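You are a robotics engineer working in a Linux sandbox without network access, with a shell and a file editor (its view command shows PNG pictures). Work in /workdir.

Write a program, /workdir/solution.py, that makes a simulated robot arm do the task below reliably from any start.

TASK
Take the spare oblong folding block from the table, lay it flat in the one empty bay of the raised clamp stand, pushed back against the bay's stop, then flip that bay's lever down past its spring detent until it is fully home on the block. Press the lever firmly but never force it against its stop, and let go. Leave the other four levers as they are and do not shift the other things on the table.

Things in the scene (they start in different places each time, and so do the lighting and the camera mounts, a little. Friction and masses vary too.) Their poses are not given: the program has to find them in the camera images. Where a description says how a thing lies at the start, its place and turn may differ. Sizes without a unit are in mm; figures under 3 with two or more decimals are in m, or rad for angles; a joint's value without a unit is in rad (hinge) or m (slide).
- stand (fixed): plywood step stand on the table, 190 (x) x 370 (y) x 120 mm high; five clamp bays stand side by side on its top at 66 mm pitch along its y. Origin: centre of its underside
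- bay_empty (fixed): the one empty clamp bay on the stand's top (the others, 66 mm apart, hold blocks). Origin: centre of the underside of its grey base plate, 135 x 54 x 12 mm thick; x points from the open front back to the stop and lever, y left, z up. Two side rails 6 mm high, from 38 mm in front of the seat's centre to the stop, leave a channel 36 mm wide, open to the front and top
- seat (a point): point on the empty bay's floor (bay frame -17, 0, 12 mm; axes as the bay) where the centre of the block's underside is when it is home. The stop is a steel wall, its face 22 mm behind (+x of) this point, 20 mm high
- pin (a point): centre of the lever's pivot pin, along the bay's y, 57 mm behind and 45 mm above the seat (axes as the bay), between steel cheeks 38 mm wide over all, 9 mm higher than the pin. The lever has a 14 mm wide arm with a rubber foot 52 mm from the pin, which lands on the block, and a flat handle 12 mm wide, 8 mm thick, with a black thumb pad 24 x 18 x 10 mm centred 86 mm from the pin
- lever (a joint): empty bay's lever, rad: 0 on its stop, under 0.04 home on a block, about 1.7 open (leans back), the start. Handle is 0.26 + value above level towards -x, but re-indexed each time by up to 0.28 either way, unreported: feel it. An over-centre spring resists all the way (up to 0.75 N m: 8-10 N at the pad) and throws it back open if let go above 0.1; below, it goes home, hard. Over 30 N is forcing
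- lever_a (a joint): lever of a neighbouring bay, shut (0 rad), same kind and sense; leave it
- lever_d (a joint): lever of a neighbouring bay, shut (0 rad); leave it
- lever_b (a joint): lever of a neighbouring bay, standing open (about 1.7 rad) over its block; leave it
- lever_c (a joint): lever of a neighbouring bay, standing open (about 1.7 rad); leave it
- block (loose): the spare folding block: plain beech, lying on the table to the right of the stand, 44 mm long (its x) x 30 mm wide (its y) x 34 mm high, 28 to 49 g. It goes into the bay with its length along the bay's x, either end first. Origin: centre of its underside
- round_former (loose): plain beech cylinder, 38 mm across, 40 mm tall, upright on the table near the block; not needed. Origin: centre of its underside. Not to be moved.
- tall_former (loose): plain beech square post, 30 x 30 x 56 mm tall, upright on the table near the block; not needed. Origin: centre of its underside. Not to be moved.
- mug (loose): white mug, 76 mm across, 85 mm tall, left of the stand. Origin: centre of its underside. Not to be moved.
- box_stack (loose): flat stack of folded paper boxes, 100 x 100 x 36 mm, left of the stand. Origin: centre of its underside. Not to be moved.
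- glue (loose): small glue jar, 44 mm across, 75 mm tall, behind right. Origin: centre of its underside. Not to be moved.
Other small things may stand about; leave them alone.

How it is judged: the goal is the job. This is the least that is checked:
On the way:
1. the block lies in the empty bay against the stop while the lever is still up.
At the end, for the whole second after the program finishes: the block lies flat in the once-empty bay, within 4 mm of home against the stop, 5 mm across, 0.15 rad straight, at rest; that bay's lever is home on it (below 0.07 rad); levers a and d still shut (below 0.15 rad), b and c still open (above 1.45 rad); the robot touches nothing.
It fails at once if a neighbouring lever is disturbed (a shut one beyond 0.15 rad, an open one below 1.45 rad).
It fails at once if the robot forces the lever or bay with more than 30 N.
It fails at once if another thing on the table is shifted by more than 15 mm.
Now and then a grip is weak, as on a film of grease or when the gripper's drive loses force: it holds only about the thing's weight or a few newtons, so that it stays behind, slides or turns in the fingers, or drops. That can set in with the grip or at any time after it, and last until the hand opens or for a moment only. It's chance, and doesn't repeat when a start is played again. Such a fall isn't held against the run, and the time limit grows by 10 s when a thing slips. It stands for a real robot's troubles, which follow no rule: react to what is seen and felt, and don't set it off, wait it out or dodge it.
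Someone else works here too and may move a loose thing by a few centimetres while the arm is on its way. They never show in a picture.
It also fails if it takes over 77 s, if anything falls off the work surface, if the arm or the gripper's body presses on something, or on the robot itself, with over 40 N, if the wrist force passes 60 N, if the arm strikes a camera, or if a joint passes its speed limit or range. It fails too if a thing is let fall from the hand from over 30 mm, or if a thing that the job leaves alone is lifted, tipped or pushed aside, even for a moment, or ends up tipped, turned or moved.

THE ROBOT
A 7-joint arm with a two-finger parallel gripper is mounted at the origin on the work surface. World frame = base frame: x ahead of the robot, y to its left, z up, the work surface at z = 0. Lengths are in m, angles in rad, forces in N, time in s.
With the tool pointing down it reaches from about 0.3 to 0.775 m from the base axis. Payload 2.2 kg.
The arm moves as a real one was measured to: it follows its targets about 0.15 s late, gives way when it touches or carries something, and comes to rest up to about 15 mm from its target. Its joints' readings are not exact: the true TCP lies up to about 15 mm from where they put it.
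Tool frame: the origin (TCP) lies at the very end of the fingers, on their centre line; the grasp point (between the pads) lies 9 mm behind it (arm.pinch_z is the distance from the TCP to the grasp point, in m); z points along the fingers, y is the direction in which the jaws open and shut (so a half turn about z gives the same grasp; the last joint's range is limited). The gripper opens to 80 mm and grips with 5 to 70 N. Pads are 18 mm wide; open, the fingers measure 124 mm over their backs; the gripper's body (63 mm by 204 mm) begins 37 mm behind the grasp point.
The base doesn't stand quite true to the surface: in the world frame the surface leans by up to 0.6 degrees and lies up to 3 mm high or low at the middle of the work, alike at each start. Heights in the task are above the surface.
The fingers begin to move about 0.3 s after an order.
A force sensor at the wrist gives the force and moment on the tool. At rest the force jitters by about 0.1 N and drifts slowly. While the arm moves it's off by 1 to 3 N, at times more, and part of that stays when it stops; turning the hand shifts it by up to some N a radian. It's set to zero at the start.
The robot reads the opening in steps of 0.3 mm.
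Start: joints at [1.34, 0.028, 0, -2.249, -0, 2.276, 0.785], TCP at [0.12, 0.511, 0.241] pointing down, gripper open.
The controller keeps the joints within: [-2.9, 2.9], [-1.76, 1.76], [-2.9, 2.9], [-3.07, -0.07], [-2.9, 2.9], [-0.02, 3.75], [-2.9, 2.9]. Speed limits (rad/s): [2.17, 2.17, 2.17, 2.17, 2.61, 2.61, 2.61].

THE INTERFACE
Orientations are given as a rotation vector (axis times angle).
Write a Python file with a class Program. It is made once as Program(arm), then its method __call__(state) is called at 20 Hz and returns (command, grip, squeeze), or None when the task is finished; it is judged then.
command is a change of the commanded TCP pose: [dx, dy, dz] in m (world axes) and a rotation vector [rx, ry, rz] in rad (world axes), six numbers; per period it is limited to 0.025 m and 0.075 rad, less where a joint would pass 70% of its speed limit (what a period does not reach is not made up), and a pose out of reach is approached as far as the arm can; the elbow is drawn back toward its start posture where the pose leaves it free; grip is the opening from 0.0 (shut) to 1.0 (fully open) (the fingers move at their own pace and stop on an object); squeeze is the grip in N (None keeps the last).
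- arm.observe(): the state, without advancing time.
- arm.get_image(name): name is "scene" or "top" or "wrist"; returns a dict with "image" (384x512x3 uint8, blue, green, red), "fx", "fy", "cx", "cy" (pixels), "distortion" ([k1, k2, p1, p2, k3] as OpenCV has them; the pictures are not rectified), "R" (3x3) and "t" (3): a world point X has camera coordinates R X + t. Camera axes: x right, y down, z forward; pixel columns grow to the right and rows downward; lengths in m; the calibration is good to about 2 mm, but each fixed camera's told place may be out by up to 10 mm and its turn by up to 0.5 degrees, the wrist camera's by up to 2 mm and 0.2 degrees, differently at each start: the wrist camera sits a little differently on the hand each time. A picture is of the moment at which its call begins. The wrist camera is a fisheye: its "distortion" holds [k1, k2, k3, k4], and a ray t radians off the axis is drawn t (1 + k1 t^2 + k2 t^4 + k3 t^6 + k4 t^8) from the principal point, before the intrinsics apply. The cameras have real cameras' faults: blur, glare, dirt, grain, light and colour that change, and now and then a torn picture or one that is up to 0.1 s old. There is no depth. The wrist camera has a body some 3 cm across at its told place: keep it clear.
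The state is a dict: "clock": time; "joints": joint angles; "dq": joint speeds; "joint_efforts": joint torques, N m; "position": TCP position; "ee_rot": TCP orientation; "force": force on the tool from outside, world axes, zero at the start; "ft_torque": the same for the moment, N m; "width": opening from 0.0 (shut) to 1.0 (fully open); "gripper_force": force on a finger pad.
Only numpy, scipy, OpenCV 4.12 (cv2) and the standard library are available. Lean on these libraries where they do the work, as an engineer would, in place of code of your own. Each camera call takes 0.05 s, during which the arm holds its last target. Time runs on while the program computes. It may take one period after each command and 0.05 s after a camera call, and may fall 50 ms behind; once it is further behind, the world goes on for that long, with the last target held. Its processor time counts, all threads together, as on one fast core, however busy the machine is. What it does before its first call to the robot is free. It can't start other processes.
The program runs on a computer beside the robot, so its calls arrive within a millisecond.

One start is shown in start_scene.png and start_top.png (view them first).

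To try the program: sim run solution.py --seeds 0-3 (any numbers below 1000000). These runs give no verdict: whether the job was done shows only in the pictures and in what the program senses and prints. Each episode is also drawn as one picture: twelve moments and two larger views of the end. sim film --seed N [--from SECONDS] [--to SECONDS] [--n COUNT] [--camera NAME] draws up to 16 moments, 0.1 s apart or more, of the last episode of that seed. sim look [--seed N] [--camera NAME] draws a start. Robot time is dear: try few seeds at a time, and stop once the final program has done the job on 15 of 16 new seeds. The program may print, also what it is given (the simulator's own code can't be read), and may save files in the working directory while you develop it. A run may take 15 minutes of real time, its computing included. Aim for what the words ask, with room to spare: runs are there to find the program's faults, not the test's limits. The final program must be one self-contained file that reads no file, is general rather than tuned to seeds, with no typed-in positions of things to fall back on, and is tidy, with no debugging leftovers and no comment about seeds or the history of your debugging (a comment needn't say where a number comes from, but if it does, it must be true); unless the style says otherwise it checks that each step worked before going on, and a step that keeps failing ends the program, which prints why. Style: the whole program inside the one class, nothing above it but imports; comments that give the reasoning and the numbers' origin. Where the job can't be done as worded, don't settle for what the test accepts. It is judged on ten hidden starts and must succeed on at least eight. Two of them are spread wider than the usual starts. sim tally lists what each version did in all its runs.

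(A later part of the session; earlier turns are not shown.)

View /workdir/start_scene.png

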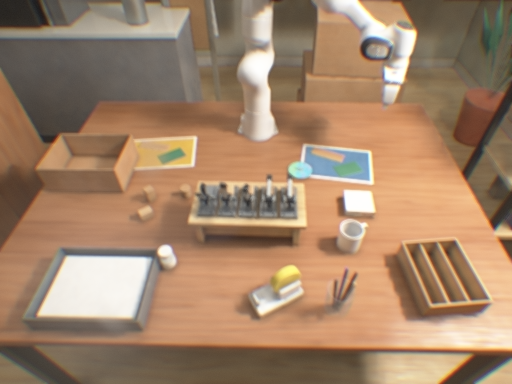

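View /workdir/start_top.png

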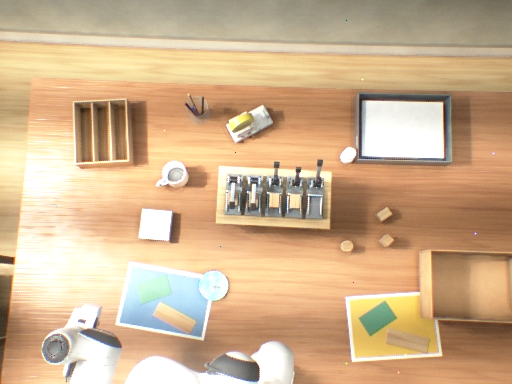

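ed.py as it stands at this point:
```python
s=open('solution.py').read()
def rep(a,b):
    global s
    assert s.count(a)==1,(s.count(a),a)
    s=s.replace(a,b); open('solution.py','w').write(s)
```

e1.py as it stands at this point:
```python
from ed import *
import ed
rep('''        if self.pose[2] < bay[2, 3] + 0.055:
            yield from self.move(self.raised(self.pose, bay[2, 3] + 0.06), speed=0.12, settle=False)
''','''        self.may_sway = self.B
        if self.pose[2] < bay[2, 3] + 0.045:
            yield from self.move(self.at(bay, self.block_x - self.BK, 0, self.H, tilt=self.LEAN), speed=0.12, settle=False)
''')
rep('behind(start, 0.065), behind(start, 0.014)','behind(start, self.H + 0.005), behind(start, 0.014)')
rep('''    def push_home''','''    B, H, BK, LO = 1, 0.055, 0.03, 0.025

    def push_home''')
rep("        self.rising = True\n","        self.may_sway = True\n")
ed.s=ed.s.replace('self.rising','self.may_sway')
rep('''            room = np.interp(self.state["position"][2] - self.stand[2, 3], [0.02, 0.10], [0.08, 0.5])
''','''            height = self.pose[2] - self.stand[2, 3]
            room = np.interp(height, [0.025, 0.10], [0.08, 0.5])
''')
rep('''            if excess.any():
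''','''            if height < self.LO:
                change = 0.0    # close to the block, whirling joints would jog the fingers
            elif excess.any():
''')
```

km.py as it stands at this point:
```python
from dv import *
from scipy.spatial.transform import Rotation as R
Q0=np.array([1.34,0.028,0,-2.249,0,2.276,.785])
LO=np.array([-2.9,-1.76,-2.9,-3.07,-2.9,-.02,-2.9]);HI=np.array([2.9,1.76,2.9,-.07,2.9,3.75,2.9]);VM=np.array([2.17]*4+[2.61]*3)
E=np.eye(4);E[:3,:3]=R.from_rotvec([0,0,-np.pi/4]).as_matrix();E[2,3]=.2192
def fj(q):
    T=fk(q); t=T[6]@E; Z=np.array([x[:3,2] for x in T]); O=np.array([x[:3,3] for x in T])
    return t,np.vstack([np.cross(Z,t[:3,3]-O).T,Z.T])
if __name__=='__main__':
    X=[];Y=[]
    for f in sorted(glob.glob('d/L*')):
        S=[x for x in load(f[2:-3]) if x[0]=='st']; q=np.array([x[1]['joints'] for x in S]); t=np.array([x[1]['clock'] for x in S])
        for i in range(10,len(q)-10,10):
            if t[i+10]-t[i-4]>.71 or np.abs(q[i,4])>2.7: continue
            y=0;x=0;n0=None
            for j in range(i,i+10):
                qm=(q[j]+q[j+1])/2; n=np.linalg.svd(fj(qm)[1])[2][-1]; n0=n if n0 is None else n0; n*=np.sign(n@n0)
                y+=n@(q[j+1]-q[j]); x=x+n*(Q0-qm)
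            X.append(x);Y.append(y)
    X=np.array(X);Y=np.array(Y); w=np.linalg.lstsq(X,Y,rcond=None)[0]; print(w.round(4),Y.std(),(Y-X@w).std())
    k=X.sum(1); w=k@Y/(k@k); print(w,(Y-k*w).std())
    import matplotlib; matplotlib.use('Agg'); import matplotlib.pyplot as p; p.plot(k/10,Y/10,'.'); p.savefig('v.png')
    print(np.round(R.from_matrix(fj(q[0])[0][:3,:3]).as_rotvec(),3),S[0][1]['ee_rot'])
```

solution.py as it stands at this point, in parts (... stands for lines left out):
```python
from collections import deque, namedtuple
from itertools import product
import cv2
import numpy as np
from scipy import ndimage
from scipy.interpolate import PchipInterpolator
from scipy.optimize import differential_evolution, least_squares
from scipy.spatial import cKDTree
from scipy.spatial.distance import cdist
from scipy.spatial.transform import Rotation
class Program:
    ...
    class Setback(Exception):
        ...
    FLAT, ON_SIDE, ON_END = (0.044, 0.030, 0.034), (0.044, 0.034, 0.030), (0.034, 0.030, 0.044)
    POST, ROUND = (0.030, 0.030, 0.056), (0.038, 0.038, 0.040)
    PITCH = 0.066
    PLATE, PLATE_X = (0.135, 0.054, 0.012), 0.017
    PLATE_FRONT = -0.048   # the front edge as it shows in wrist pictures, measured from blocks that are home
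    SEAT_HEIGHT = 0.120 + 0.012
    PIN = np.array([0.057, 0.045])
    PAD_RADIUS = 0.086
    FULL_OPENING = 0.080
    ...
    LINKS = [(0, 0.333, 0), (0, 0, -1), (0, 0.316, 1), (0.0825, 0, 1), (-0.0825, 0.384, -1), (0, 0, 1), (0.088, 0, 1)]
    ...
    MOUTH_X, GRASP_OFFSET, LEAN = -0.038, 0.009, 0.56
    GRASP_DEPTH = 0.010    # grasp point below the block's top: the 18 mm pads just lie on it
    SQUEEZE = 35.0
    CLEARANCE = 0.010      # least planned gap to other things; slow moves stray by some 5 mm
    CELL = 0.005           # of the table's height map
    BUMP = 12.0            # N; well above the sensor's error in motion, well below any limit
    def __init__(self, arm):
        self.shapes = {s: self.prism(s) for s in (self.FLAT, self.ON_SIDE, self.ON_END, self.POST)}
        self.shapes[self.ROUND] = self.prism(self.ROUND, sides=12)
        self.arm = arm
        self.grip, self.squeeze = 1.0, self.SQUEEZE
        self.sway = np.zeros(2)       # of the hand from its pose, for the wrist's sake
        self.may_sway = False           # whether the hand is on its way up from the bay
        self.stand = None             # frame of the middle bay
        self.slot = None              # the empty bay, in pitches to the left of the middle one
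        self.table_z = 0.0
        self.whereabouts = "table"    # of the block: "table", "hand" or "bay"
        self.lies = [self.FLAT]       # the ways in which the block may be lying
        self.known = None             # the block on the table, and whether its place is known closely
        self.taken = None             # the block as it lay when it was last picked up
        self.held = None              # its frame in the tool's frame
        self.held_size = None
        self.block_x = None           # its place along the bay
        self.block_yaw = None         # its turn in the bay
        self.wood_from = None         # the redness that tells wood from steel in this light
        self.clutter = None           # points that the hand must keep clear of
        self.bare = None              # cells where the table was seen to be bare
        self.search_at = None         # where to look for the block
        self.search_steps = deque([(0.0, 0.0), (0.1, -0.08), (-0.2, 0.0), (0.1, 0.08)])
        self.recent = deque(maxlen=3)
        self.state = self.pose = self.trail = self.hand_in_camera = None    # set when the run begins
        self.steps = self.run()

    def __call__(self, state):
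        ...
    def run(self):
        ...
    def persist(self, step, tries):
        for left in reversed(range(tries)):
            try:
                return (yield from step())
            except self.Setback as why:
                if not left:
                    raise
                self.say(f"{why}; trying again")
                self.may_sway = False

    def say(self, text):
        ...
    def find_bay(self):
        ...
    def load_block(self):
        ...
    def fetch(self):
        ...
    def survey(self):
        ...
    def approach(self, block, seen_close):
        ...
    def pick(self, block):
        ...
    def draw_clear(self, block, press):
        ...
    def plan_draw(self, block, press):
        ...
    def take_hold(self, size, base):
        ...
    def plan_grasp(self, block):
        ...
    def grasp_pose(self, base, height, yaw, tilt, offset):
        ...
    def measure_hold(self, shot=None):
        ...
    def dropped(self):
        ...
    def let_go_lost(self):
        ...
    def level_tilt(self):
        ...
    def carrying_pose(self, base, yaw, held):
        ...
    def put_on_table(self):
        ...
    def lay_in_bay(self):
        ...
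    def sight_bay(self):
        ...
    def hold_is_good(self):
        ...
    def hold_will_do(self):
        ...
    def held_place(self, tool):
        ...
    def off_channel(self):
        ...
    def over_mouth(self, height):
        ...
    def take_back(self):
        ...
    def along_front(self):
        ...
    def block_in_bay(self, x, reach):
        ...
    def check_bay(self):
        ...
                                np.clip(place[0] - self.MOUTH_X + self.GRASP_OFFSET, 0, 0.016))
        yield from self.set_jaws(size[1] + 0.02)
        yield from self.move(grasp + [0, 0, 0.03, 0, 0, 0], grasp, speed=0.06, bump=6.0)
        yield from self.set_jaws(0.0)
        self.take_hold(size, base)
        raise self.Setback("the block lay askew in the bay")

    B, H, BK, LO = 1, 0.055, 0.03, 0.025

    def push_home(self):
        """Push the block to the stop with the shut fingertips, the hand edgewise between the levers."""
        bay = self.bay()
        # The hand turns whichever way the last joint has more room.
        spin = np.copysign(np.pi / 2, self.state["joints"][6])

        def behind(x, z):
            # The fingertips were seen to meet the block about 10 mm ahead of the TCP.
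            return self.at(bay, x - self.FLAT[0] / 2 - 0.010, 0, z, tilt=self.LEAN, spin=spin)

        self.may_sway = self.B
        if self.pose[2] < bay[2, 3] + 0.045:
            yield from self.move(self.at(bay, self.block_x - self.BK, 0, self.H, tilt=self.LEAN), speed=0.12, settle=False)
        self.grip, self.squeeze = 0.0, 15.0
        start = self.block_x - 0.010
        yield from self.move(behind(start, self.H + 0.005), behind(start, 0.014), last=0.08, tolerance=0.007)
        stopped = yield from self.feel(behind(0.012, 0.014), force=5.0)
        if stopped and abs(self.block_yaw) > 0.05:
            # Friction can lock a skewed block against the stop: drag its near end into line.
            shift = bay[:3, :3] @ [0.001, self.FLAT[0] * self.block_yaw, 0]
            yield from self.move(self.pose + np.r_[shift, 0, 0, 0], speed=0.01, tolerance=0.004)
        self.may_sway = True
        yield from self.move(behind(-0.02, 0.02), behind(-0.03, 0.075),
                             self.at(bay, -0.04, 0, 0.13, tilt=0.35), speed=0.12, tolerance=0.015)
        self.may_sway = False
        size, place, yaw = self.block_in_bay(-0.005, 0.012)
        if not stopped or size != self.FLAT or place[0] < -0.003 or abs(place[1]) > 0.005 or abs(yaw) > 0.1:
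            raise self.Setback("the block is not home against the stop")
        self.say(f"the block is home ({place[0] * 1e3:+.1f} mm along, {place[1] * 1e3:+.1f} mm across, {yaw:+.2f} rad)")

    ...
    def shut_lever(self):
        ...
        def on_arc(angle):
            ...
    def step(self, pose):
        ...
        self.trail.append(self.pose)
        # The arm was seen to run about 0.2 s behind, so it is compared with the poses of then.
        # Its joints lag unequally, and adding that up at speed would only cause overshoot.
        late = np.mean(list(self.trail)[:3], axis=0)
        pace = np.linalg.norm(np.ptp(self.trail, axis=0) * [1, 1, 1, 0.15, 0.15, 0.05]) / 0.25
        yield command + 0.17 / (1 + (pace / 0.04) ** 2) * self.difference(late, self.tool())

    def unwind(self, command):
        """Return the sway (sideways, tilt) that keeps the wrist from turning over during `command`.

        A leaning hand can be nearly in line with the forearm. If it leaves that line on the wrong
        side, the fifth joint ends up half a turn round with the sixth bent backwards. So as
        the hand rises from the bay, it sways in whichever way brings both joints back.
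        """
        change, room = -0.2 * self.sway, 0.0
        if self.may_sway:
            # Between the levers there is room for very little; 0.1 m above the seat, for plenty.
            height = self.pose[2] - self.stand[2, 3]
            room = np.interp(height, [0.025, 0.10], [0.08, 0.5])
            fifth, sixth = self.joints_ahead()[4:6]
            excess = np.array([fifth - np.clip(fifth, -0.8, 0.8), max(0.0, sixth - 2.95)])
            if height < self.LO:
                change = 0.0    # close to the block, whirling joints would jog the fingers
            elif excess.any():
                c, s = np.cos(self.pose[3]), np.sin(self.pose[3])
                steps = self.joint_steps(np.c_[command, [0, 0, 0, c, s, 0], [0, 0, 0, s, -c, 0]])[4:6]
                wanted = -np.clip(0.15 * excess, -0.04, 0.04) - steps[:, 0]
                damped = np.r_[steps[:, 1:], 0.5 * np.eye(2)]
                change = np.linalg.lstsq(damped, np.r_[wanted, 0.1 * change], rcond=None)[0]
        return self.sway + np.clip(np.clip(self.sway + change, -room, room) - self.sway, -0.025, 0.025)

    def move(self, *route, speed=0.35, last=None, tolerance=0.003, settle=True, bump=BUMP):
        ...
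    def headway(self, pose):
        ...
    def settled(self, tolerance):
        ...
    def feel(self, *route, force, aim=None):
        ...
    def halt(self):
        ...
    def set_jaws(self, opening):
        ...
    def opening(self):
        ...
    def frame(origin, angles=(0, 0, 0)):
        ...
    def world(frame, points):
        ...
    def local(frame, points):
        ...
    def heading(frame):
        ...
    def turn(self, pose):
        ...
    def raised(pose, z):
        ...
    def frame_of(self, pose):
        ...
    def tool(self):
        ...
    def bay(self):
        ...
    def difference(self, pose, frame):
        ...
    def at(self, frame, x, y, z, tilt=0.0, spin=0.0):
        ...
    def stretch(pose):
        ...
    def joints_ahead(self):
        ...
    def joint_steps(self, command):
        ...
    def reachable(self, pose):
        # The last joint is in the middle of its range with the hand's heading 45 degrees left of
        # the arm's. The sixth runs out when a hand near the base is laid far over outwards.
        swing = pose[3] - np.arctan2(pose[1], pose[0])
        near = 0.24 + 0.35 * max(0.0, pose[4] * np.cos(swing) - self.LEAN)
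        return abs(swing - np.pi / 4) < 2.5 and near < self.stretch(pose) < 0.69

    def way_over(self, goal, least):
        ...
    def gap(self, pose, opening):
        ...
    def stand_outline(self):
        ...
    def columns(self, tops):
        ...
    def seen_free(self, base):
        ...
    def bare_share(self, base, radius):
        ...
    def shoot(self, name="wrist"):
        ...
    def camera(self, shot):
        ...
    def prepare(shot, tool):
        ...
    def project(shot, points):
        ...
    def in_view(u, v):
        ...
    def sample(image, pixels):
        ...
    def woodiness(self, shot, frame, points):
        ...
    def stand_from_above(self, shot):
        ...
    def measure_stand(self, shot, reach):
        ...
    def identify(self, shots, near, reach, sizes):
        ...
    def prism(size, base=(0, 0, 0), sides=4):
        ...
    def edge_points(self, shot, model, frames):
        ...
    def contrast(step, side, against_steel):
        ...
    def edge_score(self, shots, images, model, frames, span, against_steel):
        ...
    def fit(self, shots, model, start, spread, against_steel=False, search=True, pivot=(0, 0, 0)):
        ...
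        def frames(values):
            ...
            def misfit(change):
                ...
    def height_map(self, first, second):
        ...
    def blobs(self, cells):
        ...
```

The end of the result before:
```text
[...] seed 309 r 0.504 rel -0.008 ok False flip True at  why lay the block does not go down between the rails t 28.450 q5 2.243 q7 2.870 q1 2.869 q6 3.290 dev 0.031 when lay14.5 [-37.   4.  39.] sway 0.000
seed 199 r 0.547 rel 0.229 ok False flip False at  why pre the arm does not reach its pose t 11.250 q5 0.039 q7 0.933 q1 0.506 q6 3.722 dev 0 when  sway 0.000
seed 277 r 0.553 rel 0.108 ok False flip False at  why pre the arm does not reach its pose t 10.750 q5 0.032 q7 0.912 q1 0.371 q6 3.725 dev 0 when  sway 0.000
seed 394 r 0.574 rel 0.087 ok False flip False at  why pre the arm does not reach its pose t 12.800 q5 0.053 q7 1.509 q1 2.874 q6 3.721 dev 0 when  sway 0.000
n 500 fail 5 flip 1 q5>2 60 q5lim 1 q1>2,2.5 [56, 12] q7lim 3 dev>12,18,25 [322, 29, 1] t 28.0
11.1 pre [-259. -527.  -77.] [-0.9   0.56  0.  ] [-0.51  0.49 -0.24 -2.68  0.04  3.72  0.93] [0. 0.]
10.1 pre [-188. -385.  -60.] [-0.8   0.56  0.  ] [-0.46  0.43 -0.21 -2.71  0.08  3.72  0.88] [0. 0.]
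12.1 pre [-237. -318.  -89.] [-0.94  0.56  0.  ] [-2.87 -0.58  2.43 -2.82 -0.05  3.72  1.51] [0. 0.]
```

```bash
cd /workdir && cat > e1.py <<'EOF'
from ed import *
rep('''        self.may_sway = self.B
        if self.pose[2] < bay[2, 3] + 0.045:
            yield from self.move(self.at(bay, self.block_x - self.BK, 0, self.H, tilt=self.LEAN), speed=0.12, settle=False)
''','''        self.may_sway = True
        if self.pose[2] < bay[2, 3] + 0.045:
            # The open jaws draw back along the fingers, off the block and away from the shut handles.
            yield from self.move(self.at(bay, self.block_x - 0.03, 0, 0.055, tilt=self.LEAN), speed=0.12, settle=False)
''')
rep('behind(start, self.H + 0.005)','behind(start, 0.06)')
rep('''    B, H, BK, LO = 1, 0.055, 0.03, 0.025

''','')
rep('''        self.may_sway = True
        yield from self.move(behind(-0.02''','''        yield from self.move(behind(-0.02''')
rep('height < self.LO','height < 0.025')
rep('''        self.may_sway = False           # whether the hand is on its way up from the bay
''','''        self.may_sway = False
''')
rep('''So as
        the hand rises from the bay, it sways in whichever way brings both joints back.''','''So on
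        its way to and from the push, the hand sways in whichever way brings both joints back.''')
rep('''        # the arm's. The sixth runs out when a hand near the base is laid far over outwards.
''','''        # the arm's. The sixth runs out when the hand leans outwards, the sooner the nearer the base.
''')
rep("near = 0.24 + 0.35 * max(0.0, pose[4] * np.cos(swing) - self.LEAN)","near = max(0.24, 0.14 + 0.4 * pose[4] * np.cos(swing))")
EOF
python e1.py; grep -n "def unwind" -A26 solution.py; export OMP_NUM_THREADS=1; F=1 python mock.py 400 | cut -c1-200;  python mock.py 400 | cut -c1-200; python t13.py; sim run dev.py --seeds 22,28 | grep -v 'plan\|held'
```

```text
669:    def unwind(self, command):
670-        """Return the sway (sideways, tilt) that keeps the wrist from turning over during `command`.
671-
672-        A leaning hand can be nearly in line with the forearm. If it leaves that line on the wrong
673-        side, the fifth joint ends up half a turn round with the sixth bent backwards. So on
674-        its way to and from the push, the hand sways in whichever way brings both joints back.
675-        """
676-        change, room = -0.2 * self.sway, 0.0
677-        if self.may_sway:
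678-            # Between the levers there is room for very little; 0.1 m above the seat, for plenty.
679-            height = self.pose[2] - self.stand[2, 3]
680-            room = np.interp(height, [0.025, 0.10], [0.08, 0.5])
681-            fifth, sixth = self.joints_ahead()[4:6]
682-            excess = np.array([fifth - np.clip(fifth, -0.8, 0.8), max(0.0, sixth - 2.95)])
683-            if height < 0.025:
684-                change = 0.0    # close to the block, whirling joints would jog the fingers
685-            elif excess.any():
686-                c, s = np.cos(self.pose[3]), np.sin(self.pose[3])
687-                steps = self.joint_steps(np.c_[command, [0, 0, 0, c, s, 0], [0, 0, 0, s, -c, 0]])[4:6]
688-                wanted = -np.clip(0.15 * excess, -0.04, 0.04) - steps[:, 0]
689-                damped = np.r_[steps[:, 1:], 0.5 * np.eye(2)]
690-                change = np.linalg.lstsq(damped, np.r_[wanted, 0.1 * change], rcond=None)[0]
691-        return self.sway + np.clip(np.clip(self.sway + change, -room, room) - self.sway, -0.025, 0.025)
692-
693-    def move(self, *route, speed=0.35, last=None, tolerance=0.003, settle=True, bump=BUMP):
694-        """Go smoothly through the poses, the final leg at speed `last`; back off if the hand meets something."""
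695-        poses = np.vstack([self.pose, *route])
seed 309 r 0.504 rel -0.008 ok False flip True at  why lay the block does not go down between the rails t 28.450 q5 2.243 q7 2.870 q1 2.869 q6 3.290 dev 0.031 when lay14.5 [-37.   4.  39.] sway 0.000
n 400 fail 1 flip 1 q5>2 48 q5lim 0 q1>2,2.5 [38, 7] q7lim 2 dev>12,18,25 [257, 21, 1] t 28.1
n 400 fail 0 flip 0 q5>2 28 q5lim 0 q1>2,2.5 [25, 5] q7lim 1 dev>12,18,25 [260, 25, 0] t 28.0
Counter({'lean': 273, 'upright': 259, 'draw0.6 lean': 24, 'draw0.0 lean': 20, 'draw0.3 lean': 8, 'draw0.6 again': 5, 'draw0.6 upright': 4, 'draw0.3 upright': 2, 'draw0.0 upright': 2, 'no room for the hand around the block 0.048': 1, 'draw0.3 again': 1, 'no room for the hand around the block 0.040': 1})
seed 22: ran (60.8 s, 1.65 s of it while the program computed)
  peaks (forces smoothed over 0.04 s; joint_speed as a share of its limit): {'wrist_N': 14.28, 'joint_speed': 0.71}
  printed:
    log L485_-34
    [  3.6 s] the empty bay is number 1 from the left
    [ 17.6 s] putting the block down to take a better hold
    [ 22.1 s] feel True tcp [  98.665 -506.18  -115.123]
    [ 33.9 s] sight [-34.423  -2.263  26.695]
    [ 36.8 s] feel True tcp [-42.534  -1.242  11.296]
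    [ 37.0 s] sight [-36.119  -0.157  -0.602]
    [ 44.1 s] feel True tcp [-33.014  -0.146  13.153]
    [ 49.5 s] in bay (0.044, 0.03, 0.034) [-0.525 -0.866  0.   ] -0.005
    [ 49.5 s] the block is home (-0.5 mm along, -0.9 mm across, -0.00 rad)
    [ 59.5 s] done: the block is home and the lever is shut on it
seed 28: ran (52.66 s, 1.76 s of it while the program computed)
  peaks (forces smoothed over 0.04 s; joint_speed as a share of its limit): {'wrist_N': 14.26, 'joint_speed': 0.71}
  printed:
    log L560_68
    [  3.5 s] the empty bay is number 5 from the left
    [ 26.8 s] sight [-40.651  -0.02   28.122]
    [ 28.7 s] feel True tcp [-41.857  -1.264  15.729]
    [ 28.8 s] sight [-38.053  -0.545  -1.217]
    [ 36.9 s] feel True tcp [-32.025   0.242  13.812]
    [ 41.4 s] in bay (0.044, 0.03, 0.034) [-0.077  1.616  0.   ] 0.013
    [ 41.4 s] the block is home (-0.1 mm along, +1.6 mm across, +0.01 rad)
    [ 51.4 s] done: the block is home and the lever is shut on it
seed 22 drawn, picture: /workdir/pics/film_75_22.png
seed 28 drawn, picture: /workdir/pics/film_75_28.png
2 run
```

```bash
cd /workdir && python - <<'EOF'
from km import *
for n in ('L485_-34','L560_68'):
    L=load(n); S=[x for x in L if x[0]=='st']; B=[x[1] for x in L if x[0]=='bay'][-1]; P=mk(); p=np.array([x[2] for x in S]); i=np.nonzero(np.abs(p[:,5])>.01)[0]
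    for x in S[i[0]-25:i[-1]+25:8]:
        st=x[1]; z=R.from_rotvec(st['ee_rot']).as_matrix()[:,2]@B[:3,:3]
        print('%.1f'%st['clock'],(P.local(B,x[2][:3])*1e3).round(),(P.local(B,st['position'])*1e3).round(),'tilt %.2f roll %.2f'%(np.arctan2(z[0],-z[2]),z[1]),st['joints'].round(1),(st['force']@B[:3,:3]).round())
EOF
```

```text
37.6 [-43.   1.   9.] [-43.  -1.   8.] tilt 0.57 roll 0.00 [-1.6 -0.2  1.9 -2.9 -0.1  3.5  1.2] [-0. -0.  0.]
38.0 [-48.   1.  16.] [-43.  -1.   8.] tilt 0.57 roll 0.00 [-1.6 -0.2  1.9 -2.9 -0.1  3.5  1.2] [-0.  0. -0.]
38.4 [-61.   1.  37.] [-49.  -0.  25.] tilt 0.57 roll -0.01 [-1.2 -0.2  1.4 -2.9 -0.1  3.4  1.2] [0. 0. 1.]
38.8 [-68.   1.  49.] [-63.   5.  37.] tilt 0.44 roll -0.09 [-0.6 -0.3  1.  -2.9 -0.1  3.1  1.2] [-0.  0. -0.]
39.2 [-71.   1.  51.] [-68.  -3.  56.] tilt 0.41 roll -0.14 [-0.5 -0.3  0.8 -2.9 -0.1  3.   1.1] [ 1.  0. -0.]
39.6 [-75.   1.  53.] [-75.  -5.  58.] tilt 0.39 roll -0.03 [-0.1 -0.3  0.3 -2.9 -0.1  3.   0.6] [-0. -0.  0.]
40.0 [-78.   1.  54.] [-78.  -1.  54.] tilt 0.36 roll 0.04 [ 0.2 -0.3  0.  -2.9 -0.1  3.  -0. ] [-1.  1.  0.]
40.4 [-80.   1.  54.] [-80.   1.  52.] tilt 0.33 roll 0.08 [ 0.3 -0.3 -0.1 -2.9 -0.1  3.  -0.4] [-0. -0.  0.]
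40.8 [-80.   1.  39.] [-80.   2.  51.] tilt 0.32 roll 0.08 [ 0.4 -0.3 -0.2 -2.9 -0.1  3.  -0.5] [-0. -0.  0.]
41.2 [-80.   1.  10.] [-84.   2.  32.] tilt 0.38 roll 0.03 [ 0.1 -0.2  0.1 -2.9 -0.3  3.1 -0.3] [-0. -0. -0.]
41.6 [-80.   1.   8.] [-79.   1.  18.] tilt 0.43 roll 0.02 [-0.5 -0.2  0.6 -2.9 -0.5  3.3 -0.2] [0. 0. 0.]
42.0 [-80.   1.   8.] [-81.   2.   7.] tilt 0.48 roll 0.03 [-1.  -0.2  1.2 -3.  -0.3  3.4 -0.3] [-0. -0. -0.]
42.4 [-72.   1.   8.] [-80.  -1.   6.] tilt 0.49 roll 0.02 [-1.  -0.2  1.2 -3.  -0.3  3.4 -0.3] [-0. -0.  0.]
42.8 [-56.   1.   8.] [-66.   1.  11.] tilt 0.50 roll 0.02 [-1.1 -0.1  1.3 -2.9 -0.2  3.4 -0.3] [-1. -0.  0.]
43.2 [-45.   1.   8.] [-50.   1.   9.] tilt 0.50 roll 0.02 [-1.4 -0.1  1.6 -2.9 -0.2  3.4 -0.4] [0. 0. 0.]
43.6 [-38.   1.   8.] [-40.   1.   8.] tilt 0.48 roll 0.02 [-1.6 -0.1  1.8 -2.8 -0.2  3.4 -0.4] [-0. -0.  0.]
44.0 [-32.   1.   8.] [-36.   1.   8.] tilt 0.48 roll 0.03 [-1.7 -0.1  1.9 -2.8 -0.3  3.3 -0.4] [-1. -0.  0.]
44.4 [-45.   1.   9.] [-36.   1.   8.] tilt 0.47 roll 0.03 [-1.7 -0.1  1.9 -2.8 -0.3  3.3 -0.3] [-0. -0. -0.]
44.8 [-59.   1.  26.] [-50.   2.  13.] tilt 0.47 roll 0.03 [-1.2 -0.1  1.4 -2.9 -0.3  3.3 -0.3] [ 0. -0. -0.]
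45.2 [-63.   1.  56.] [-57.   8.  24.] tilt 0.41 roll -0.06 [-0.7 -0.2  1.  -2.8 -0.3  3.1 -0.3] [1. 1. 0.]
45.6 [-64.   1.  85.] [-56.   7.  68.] tilt 0.50 roll -0.20 [-0.6 -0.4  0.9 -2.9 -0.3  3.  -0.2] [-0.  0.  0.]
46.0 [-62.   1. 105.] [-58.   2.  94.] tilt 0.57 roll -0.26 [-0.5 -0.5  0.9 -2.9 -0.3  3.  -0.1] [-0. -0.  0.]
46.4 [-55.   1. 119.] [-59.   6. 112.] tilt 0.64 roll -0.32 [-0.6 -0.6  1.  -2.9 -0.2  3.   0.3] [0. 1. 0.]
46.8 [-45.   1. 124.] [-53.  -0. 123.] tilt 0.69 roll -0.39 [-0.7 -0.7  1.1 -2.9 -0.1  3.   0.7] [-0.  1.  1.]
47.2 [-42.   1. 124.] [-44. -10. 139.] tilt 0.51 roll -0.37 [-0.6 -0.7  1.  -2.8  0.1  2.7  1. ] [ 0. -0. -0.]
47.6 [-42.   1. 124.] [-43.  -1. 115.] tilt 0.27 roll 0.01 [-0.4 -0.4  0.6 -2.7  0.4  2.6  0.8] [ 1. -1. -0.]
48.0 [-42.   1. 124.] [-36.  14. 117.] tilt 0.30 roll 0.11 [-0.2 -0.3  0.5 -2.7  0.4  2.7  0.7] [1. 1. 0.]
29.4 [-44.   1.  16.] [-42.   2.  16.] tilt 0.56 roll 0.00 [ 0.3  0.2 -0.5 -2.7 -0.4  3.4  1.1] [-1. -0.  3.]
29.8 [-44.   1.  16.] [-42.   2.  14.] tilt 0.56 roll 0.00 [ 0.2  0.2 -0.4 -2.7 -0.3  3.4  1.1] [-0. -0.  0.]
30.2 [-59.   2.  40.] [-43.   0.  19.] tilt 0.57 roll -0.00 [ 0.2  0.2 -0.4 -2.7 -0.2  3.4  1. ] [-0.  0. -0.]
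30.6 [-68.   3.  56.] [-57.   1.  46.] tilt 0.49 roll 0.01 [ 0.2 -0.  -0.3 -2.7  0.   3.2  0.8] [-0. -0.  2.]
31.0 [-71.   3.  58.] [-70.   5.  58.] tilt 0.40 roll 0.04 [ 0.2 -0.1 -0.3 -2.7  0.   3.   0.7] [ 1. -0.  0.]
31.4 [-75.   3.  60.] [-74.   1.  57.] tilt 0.41 roll 0.04 [ 0.2 -0.1 -0.4 -2.7 -0.   3.   0.2] [-1. -1. -0.]
31.8 [-78.   3.  61.] [-78.   1.  61.] tilt 0.37 roll 0.05 [ 0.3 -0.1 -0.4 -2.7 -0.   3.  -0.2] [ 0. -1.  0.]
32.2 [-80.   3.  61.] [-79.   2.  61.] tilt 0.36 roll 0.07 [ 0.3 -0.1 -0.5 -2.7  0.   3.  -0.7] [-0. -0. -0.]
32.6 [-80.   3.  51.] [-80.   3.  61.] tilt 0.36 roll 0.09 [ 0.4 -0.1 -0.5 -2.7  0.1  3.  -0.9] [ 0. -0.  0.]
33.0 [-80.   3.  19.] [-88.   8.  40.] tilt 0.37 roll 0.08 [ 0.4 -0.1 -0.5 -2.8  0.2  3.  -1. ] [-1.  0. -0.]
33.4 [-80.   3.  15.] [-85.   7.  26.] tilt 0.44 roll 0.07 [ 0.6  0.  -0.6 -2.7  0.9  3.2 -1.5] [-0. -0.  0.]
33.8 [-80.   3.  15.] [-80.   5.  17.] tilt 0.49 roll 0.04 [ 0.5  0.1 -0.4 -2.6  1.6  3.2 -2.1] [-1.  0.  0.]
34.2 [-80.   3.  15.] [-75.   1.  10.] tilt 0.48 roll 0.01 [ 0.5  0.1 -0.4 -2.5  1.6  3.2 -2.2] [-0. -0.  0.]
34.6 [-80.   3.  15.] [-78.   2.  12.] tilt 0.47 roll 0.02 [ 0.4  0.1 -0.4 -2.6  1.5  3.2 -2. ] [-0. -0. -0.]
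35.0 [-78.   3.  15.] [-83.   3.  19.] tilt 0.48 roll 0.04 [ 0.4  0.1 -0.3 -2.6  1.5  3.2 -2. ] [ 0. -0.  0.]
35.4 [-62.   3.  15.] [-77.   3.  21.] tilt 0.49 roll 0.04 [ 0.3  0.1 -0.3 -2.6  1.5  3.2 -2. ] [ 0. -0. -0.]
35.8 [-48.   3.  15.] [-57.   2.  18.] tilt 0.49 roll 0.02 [ 0.3  0.1 -0.2 -2.6  1.3  3.2 -1.9] [-0.  0.  0.]
36.2 [-39.   3.  15.] [-43.   2.  14.] tilt 0.48 roll 0.02 [ 0.2  0.2 -0.2 -2.5  1.2  3.2 -1.8] [-0. -0. -0.]
36.6 [-33.   3.  15.] [-36.   3.  15.] tilt 0.48 roll 0.03 [ 0.2  0.2 -0.1 -2.5  1.2  3.2 -1.8] [ 0. -0.  0.]
37.0 [-34.   3.  15.] [-32.   4.  15.] tilt 0.48 roll 0.04 [ 0.1  0.2 -0.1 -2.5  1.1  3.2 -1.7] [-12.  -1.  10.]
37.4 [-53.   3.  22.] [-36.   6.  11.] tilt 0.47 roll 0.05 [ 0.1  0.2 -0.  -2.5  1.1  3.2 -1.7] [ 0. -0. -0.]
37.8 [-61.   3.  57.] [-47.   4.  33.] tilt 0.48 roll 0.07 [ 0.   0.1 -0.  -2.6  1.   3.2 -1.6] [-0.  0.  1.]
38.2 [-62.   3.  90.] [-54.   3.  77.] tilt 0.49 roll 0.15 [-0.  -0.1 -0.  -2.6  0.9  3.  -1.5] [-1. -1. -0.]
38.6 [-61.   3. 107.] [-58.   3.  99.] tilt 0.51 roll 0.17 [-0.  -0.2 -0.  -2.7  0.8  3.  -1.3] [-0. -0.  0.]
39.0 [-58.   3. 118.] [-58.   3. 113.] tilt 0.53 roll 0.17 [-0.  -0.2 -0.  -2.7  0.8  3.  -1. ] [ 0. -0.  0.]
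39.4 [-55.   3. 124.] [-57.   3. 121.] tilt 0.54 roll 0.17 [-0.1 -0.2 -0.  -2.7  0.8  3.  -0.7] [-0. -0. -0.]
39.8 [-50.   3. 129.] [-56.   3. 126.] tilt 0.55 roll 0.16 [-0.1 -0.2  0.  -2.7  0.7  3.  -0.4] [-0.  1.  0.]
40.2 [-44.   3. 131.] [-50.   5. 132.] tilt 0.53 roll 0.15 [-0.2 -0.2  0.1 -2.7  0.6  2.9 -0. ] [-1. -1. -0.]
40.6 [-40.   3. 131.] [-45.   7. 135.] tilt 0.39 roll 0.03 [-0.4 -0.2  0.3 -2.6  0.2  2.8  0.6] [-0. -0.  0.]
41.0 [-40.   3. 131.] [-39.   2. 129.] tilt 0.34 roll -0.01 [-0.4 -0.2  0.3 -2.5  0.1  2.7  0.8] [-0. -0.  0.]
41.7 [-38.   3. 137.] [-38.   2. 130.] tilt 0.34 roll -0.01 [-0.4 -0.2  0.3 -2.5  0.1  2.7  0.8] [-0. -1.  0.]
```

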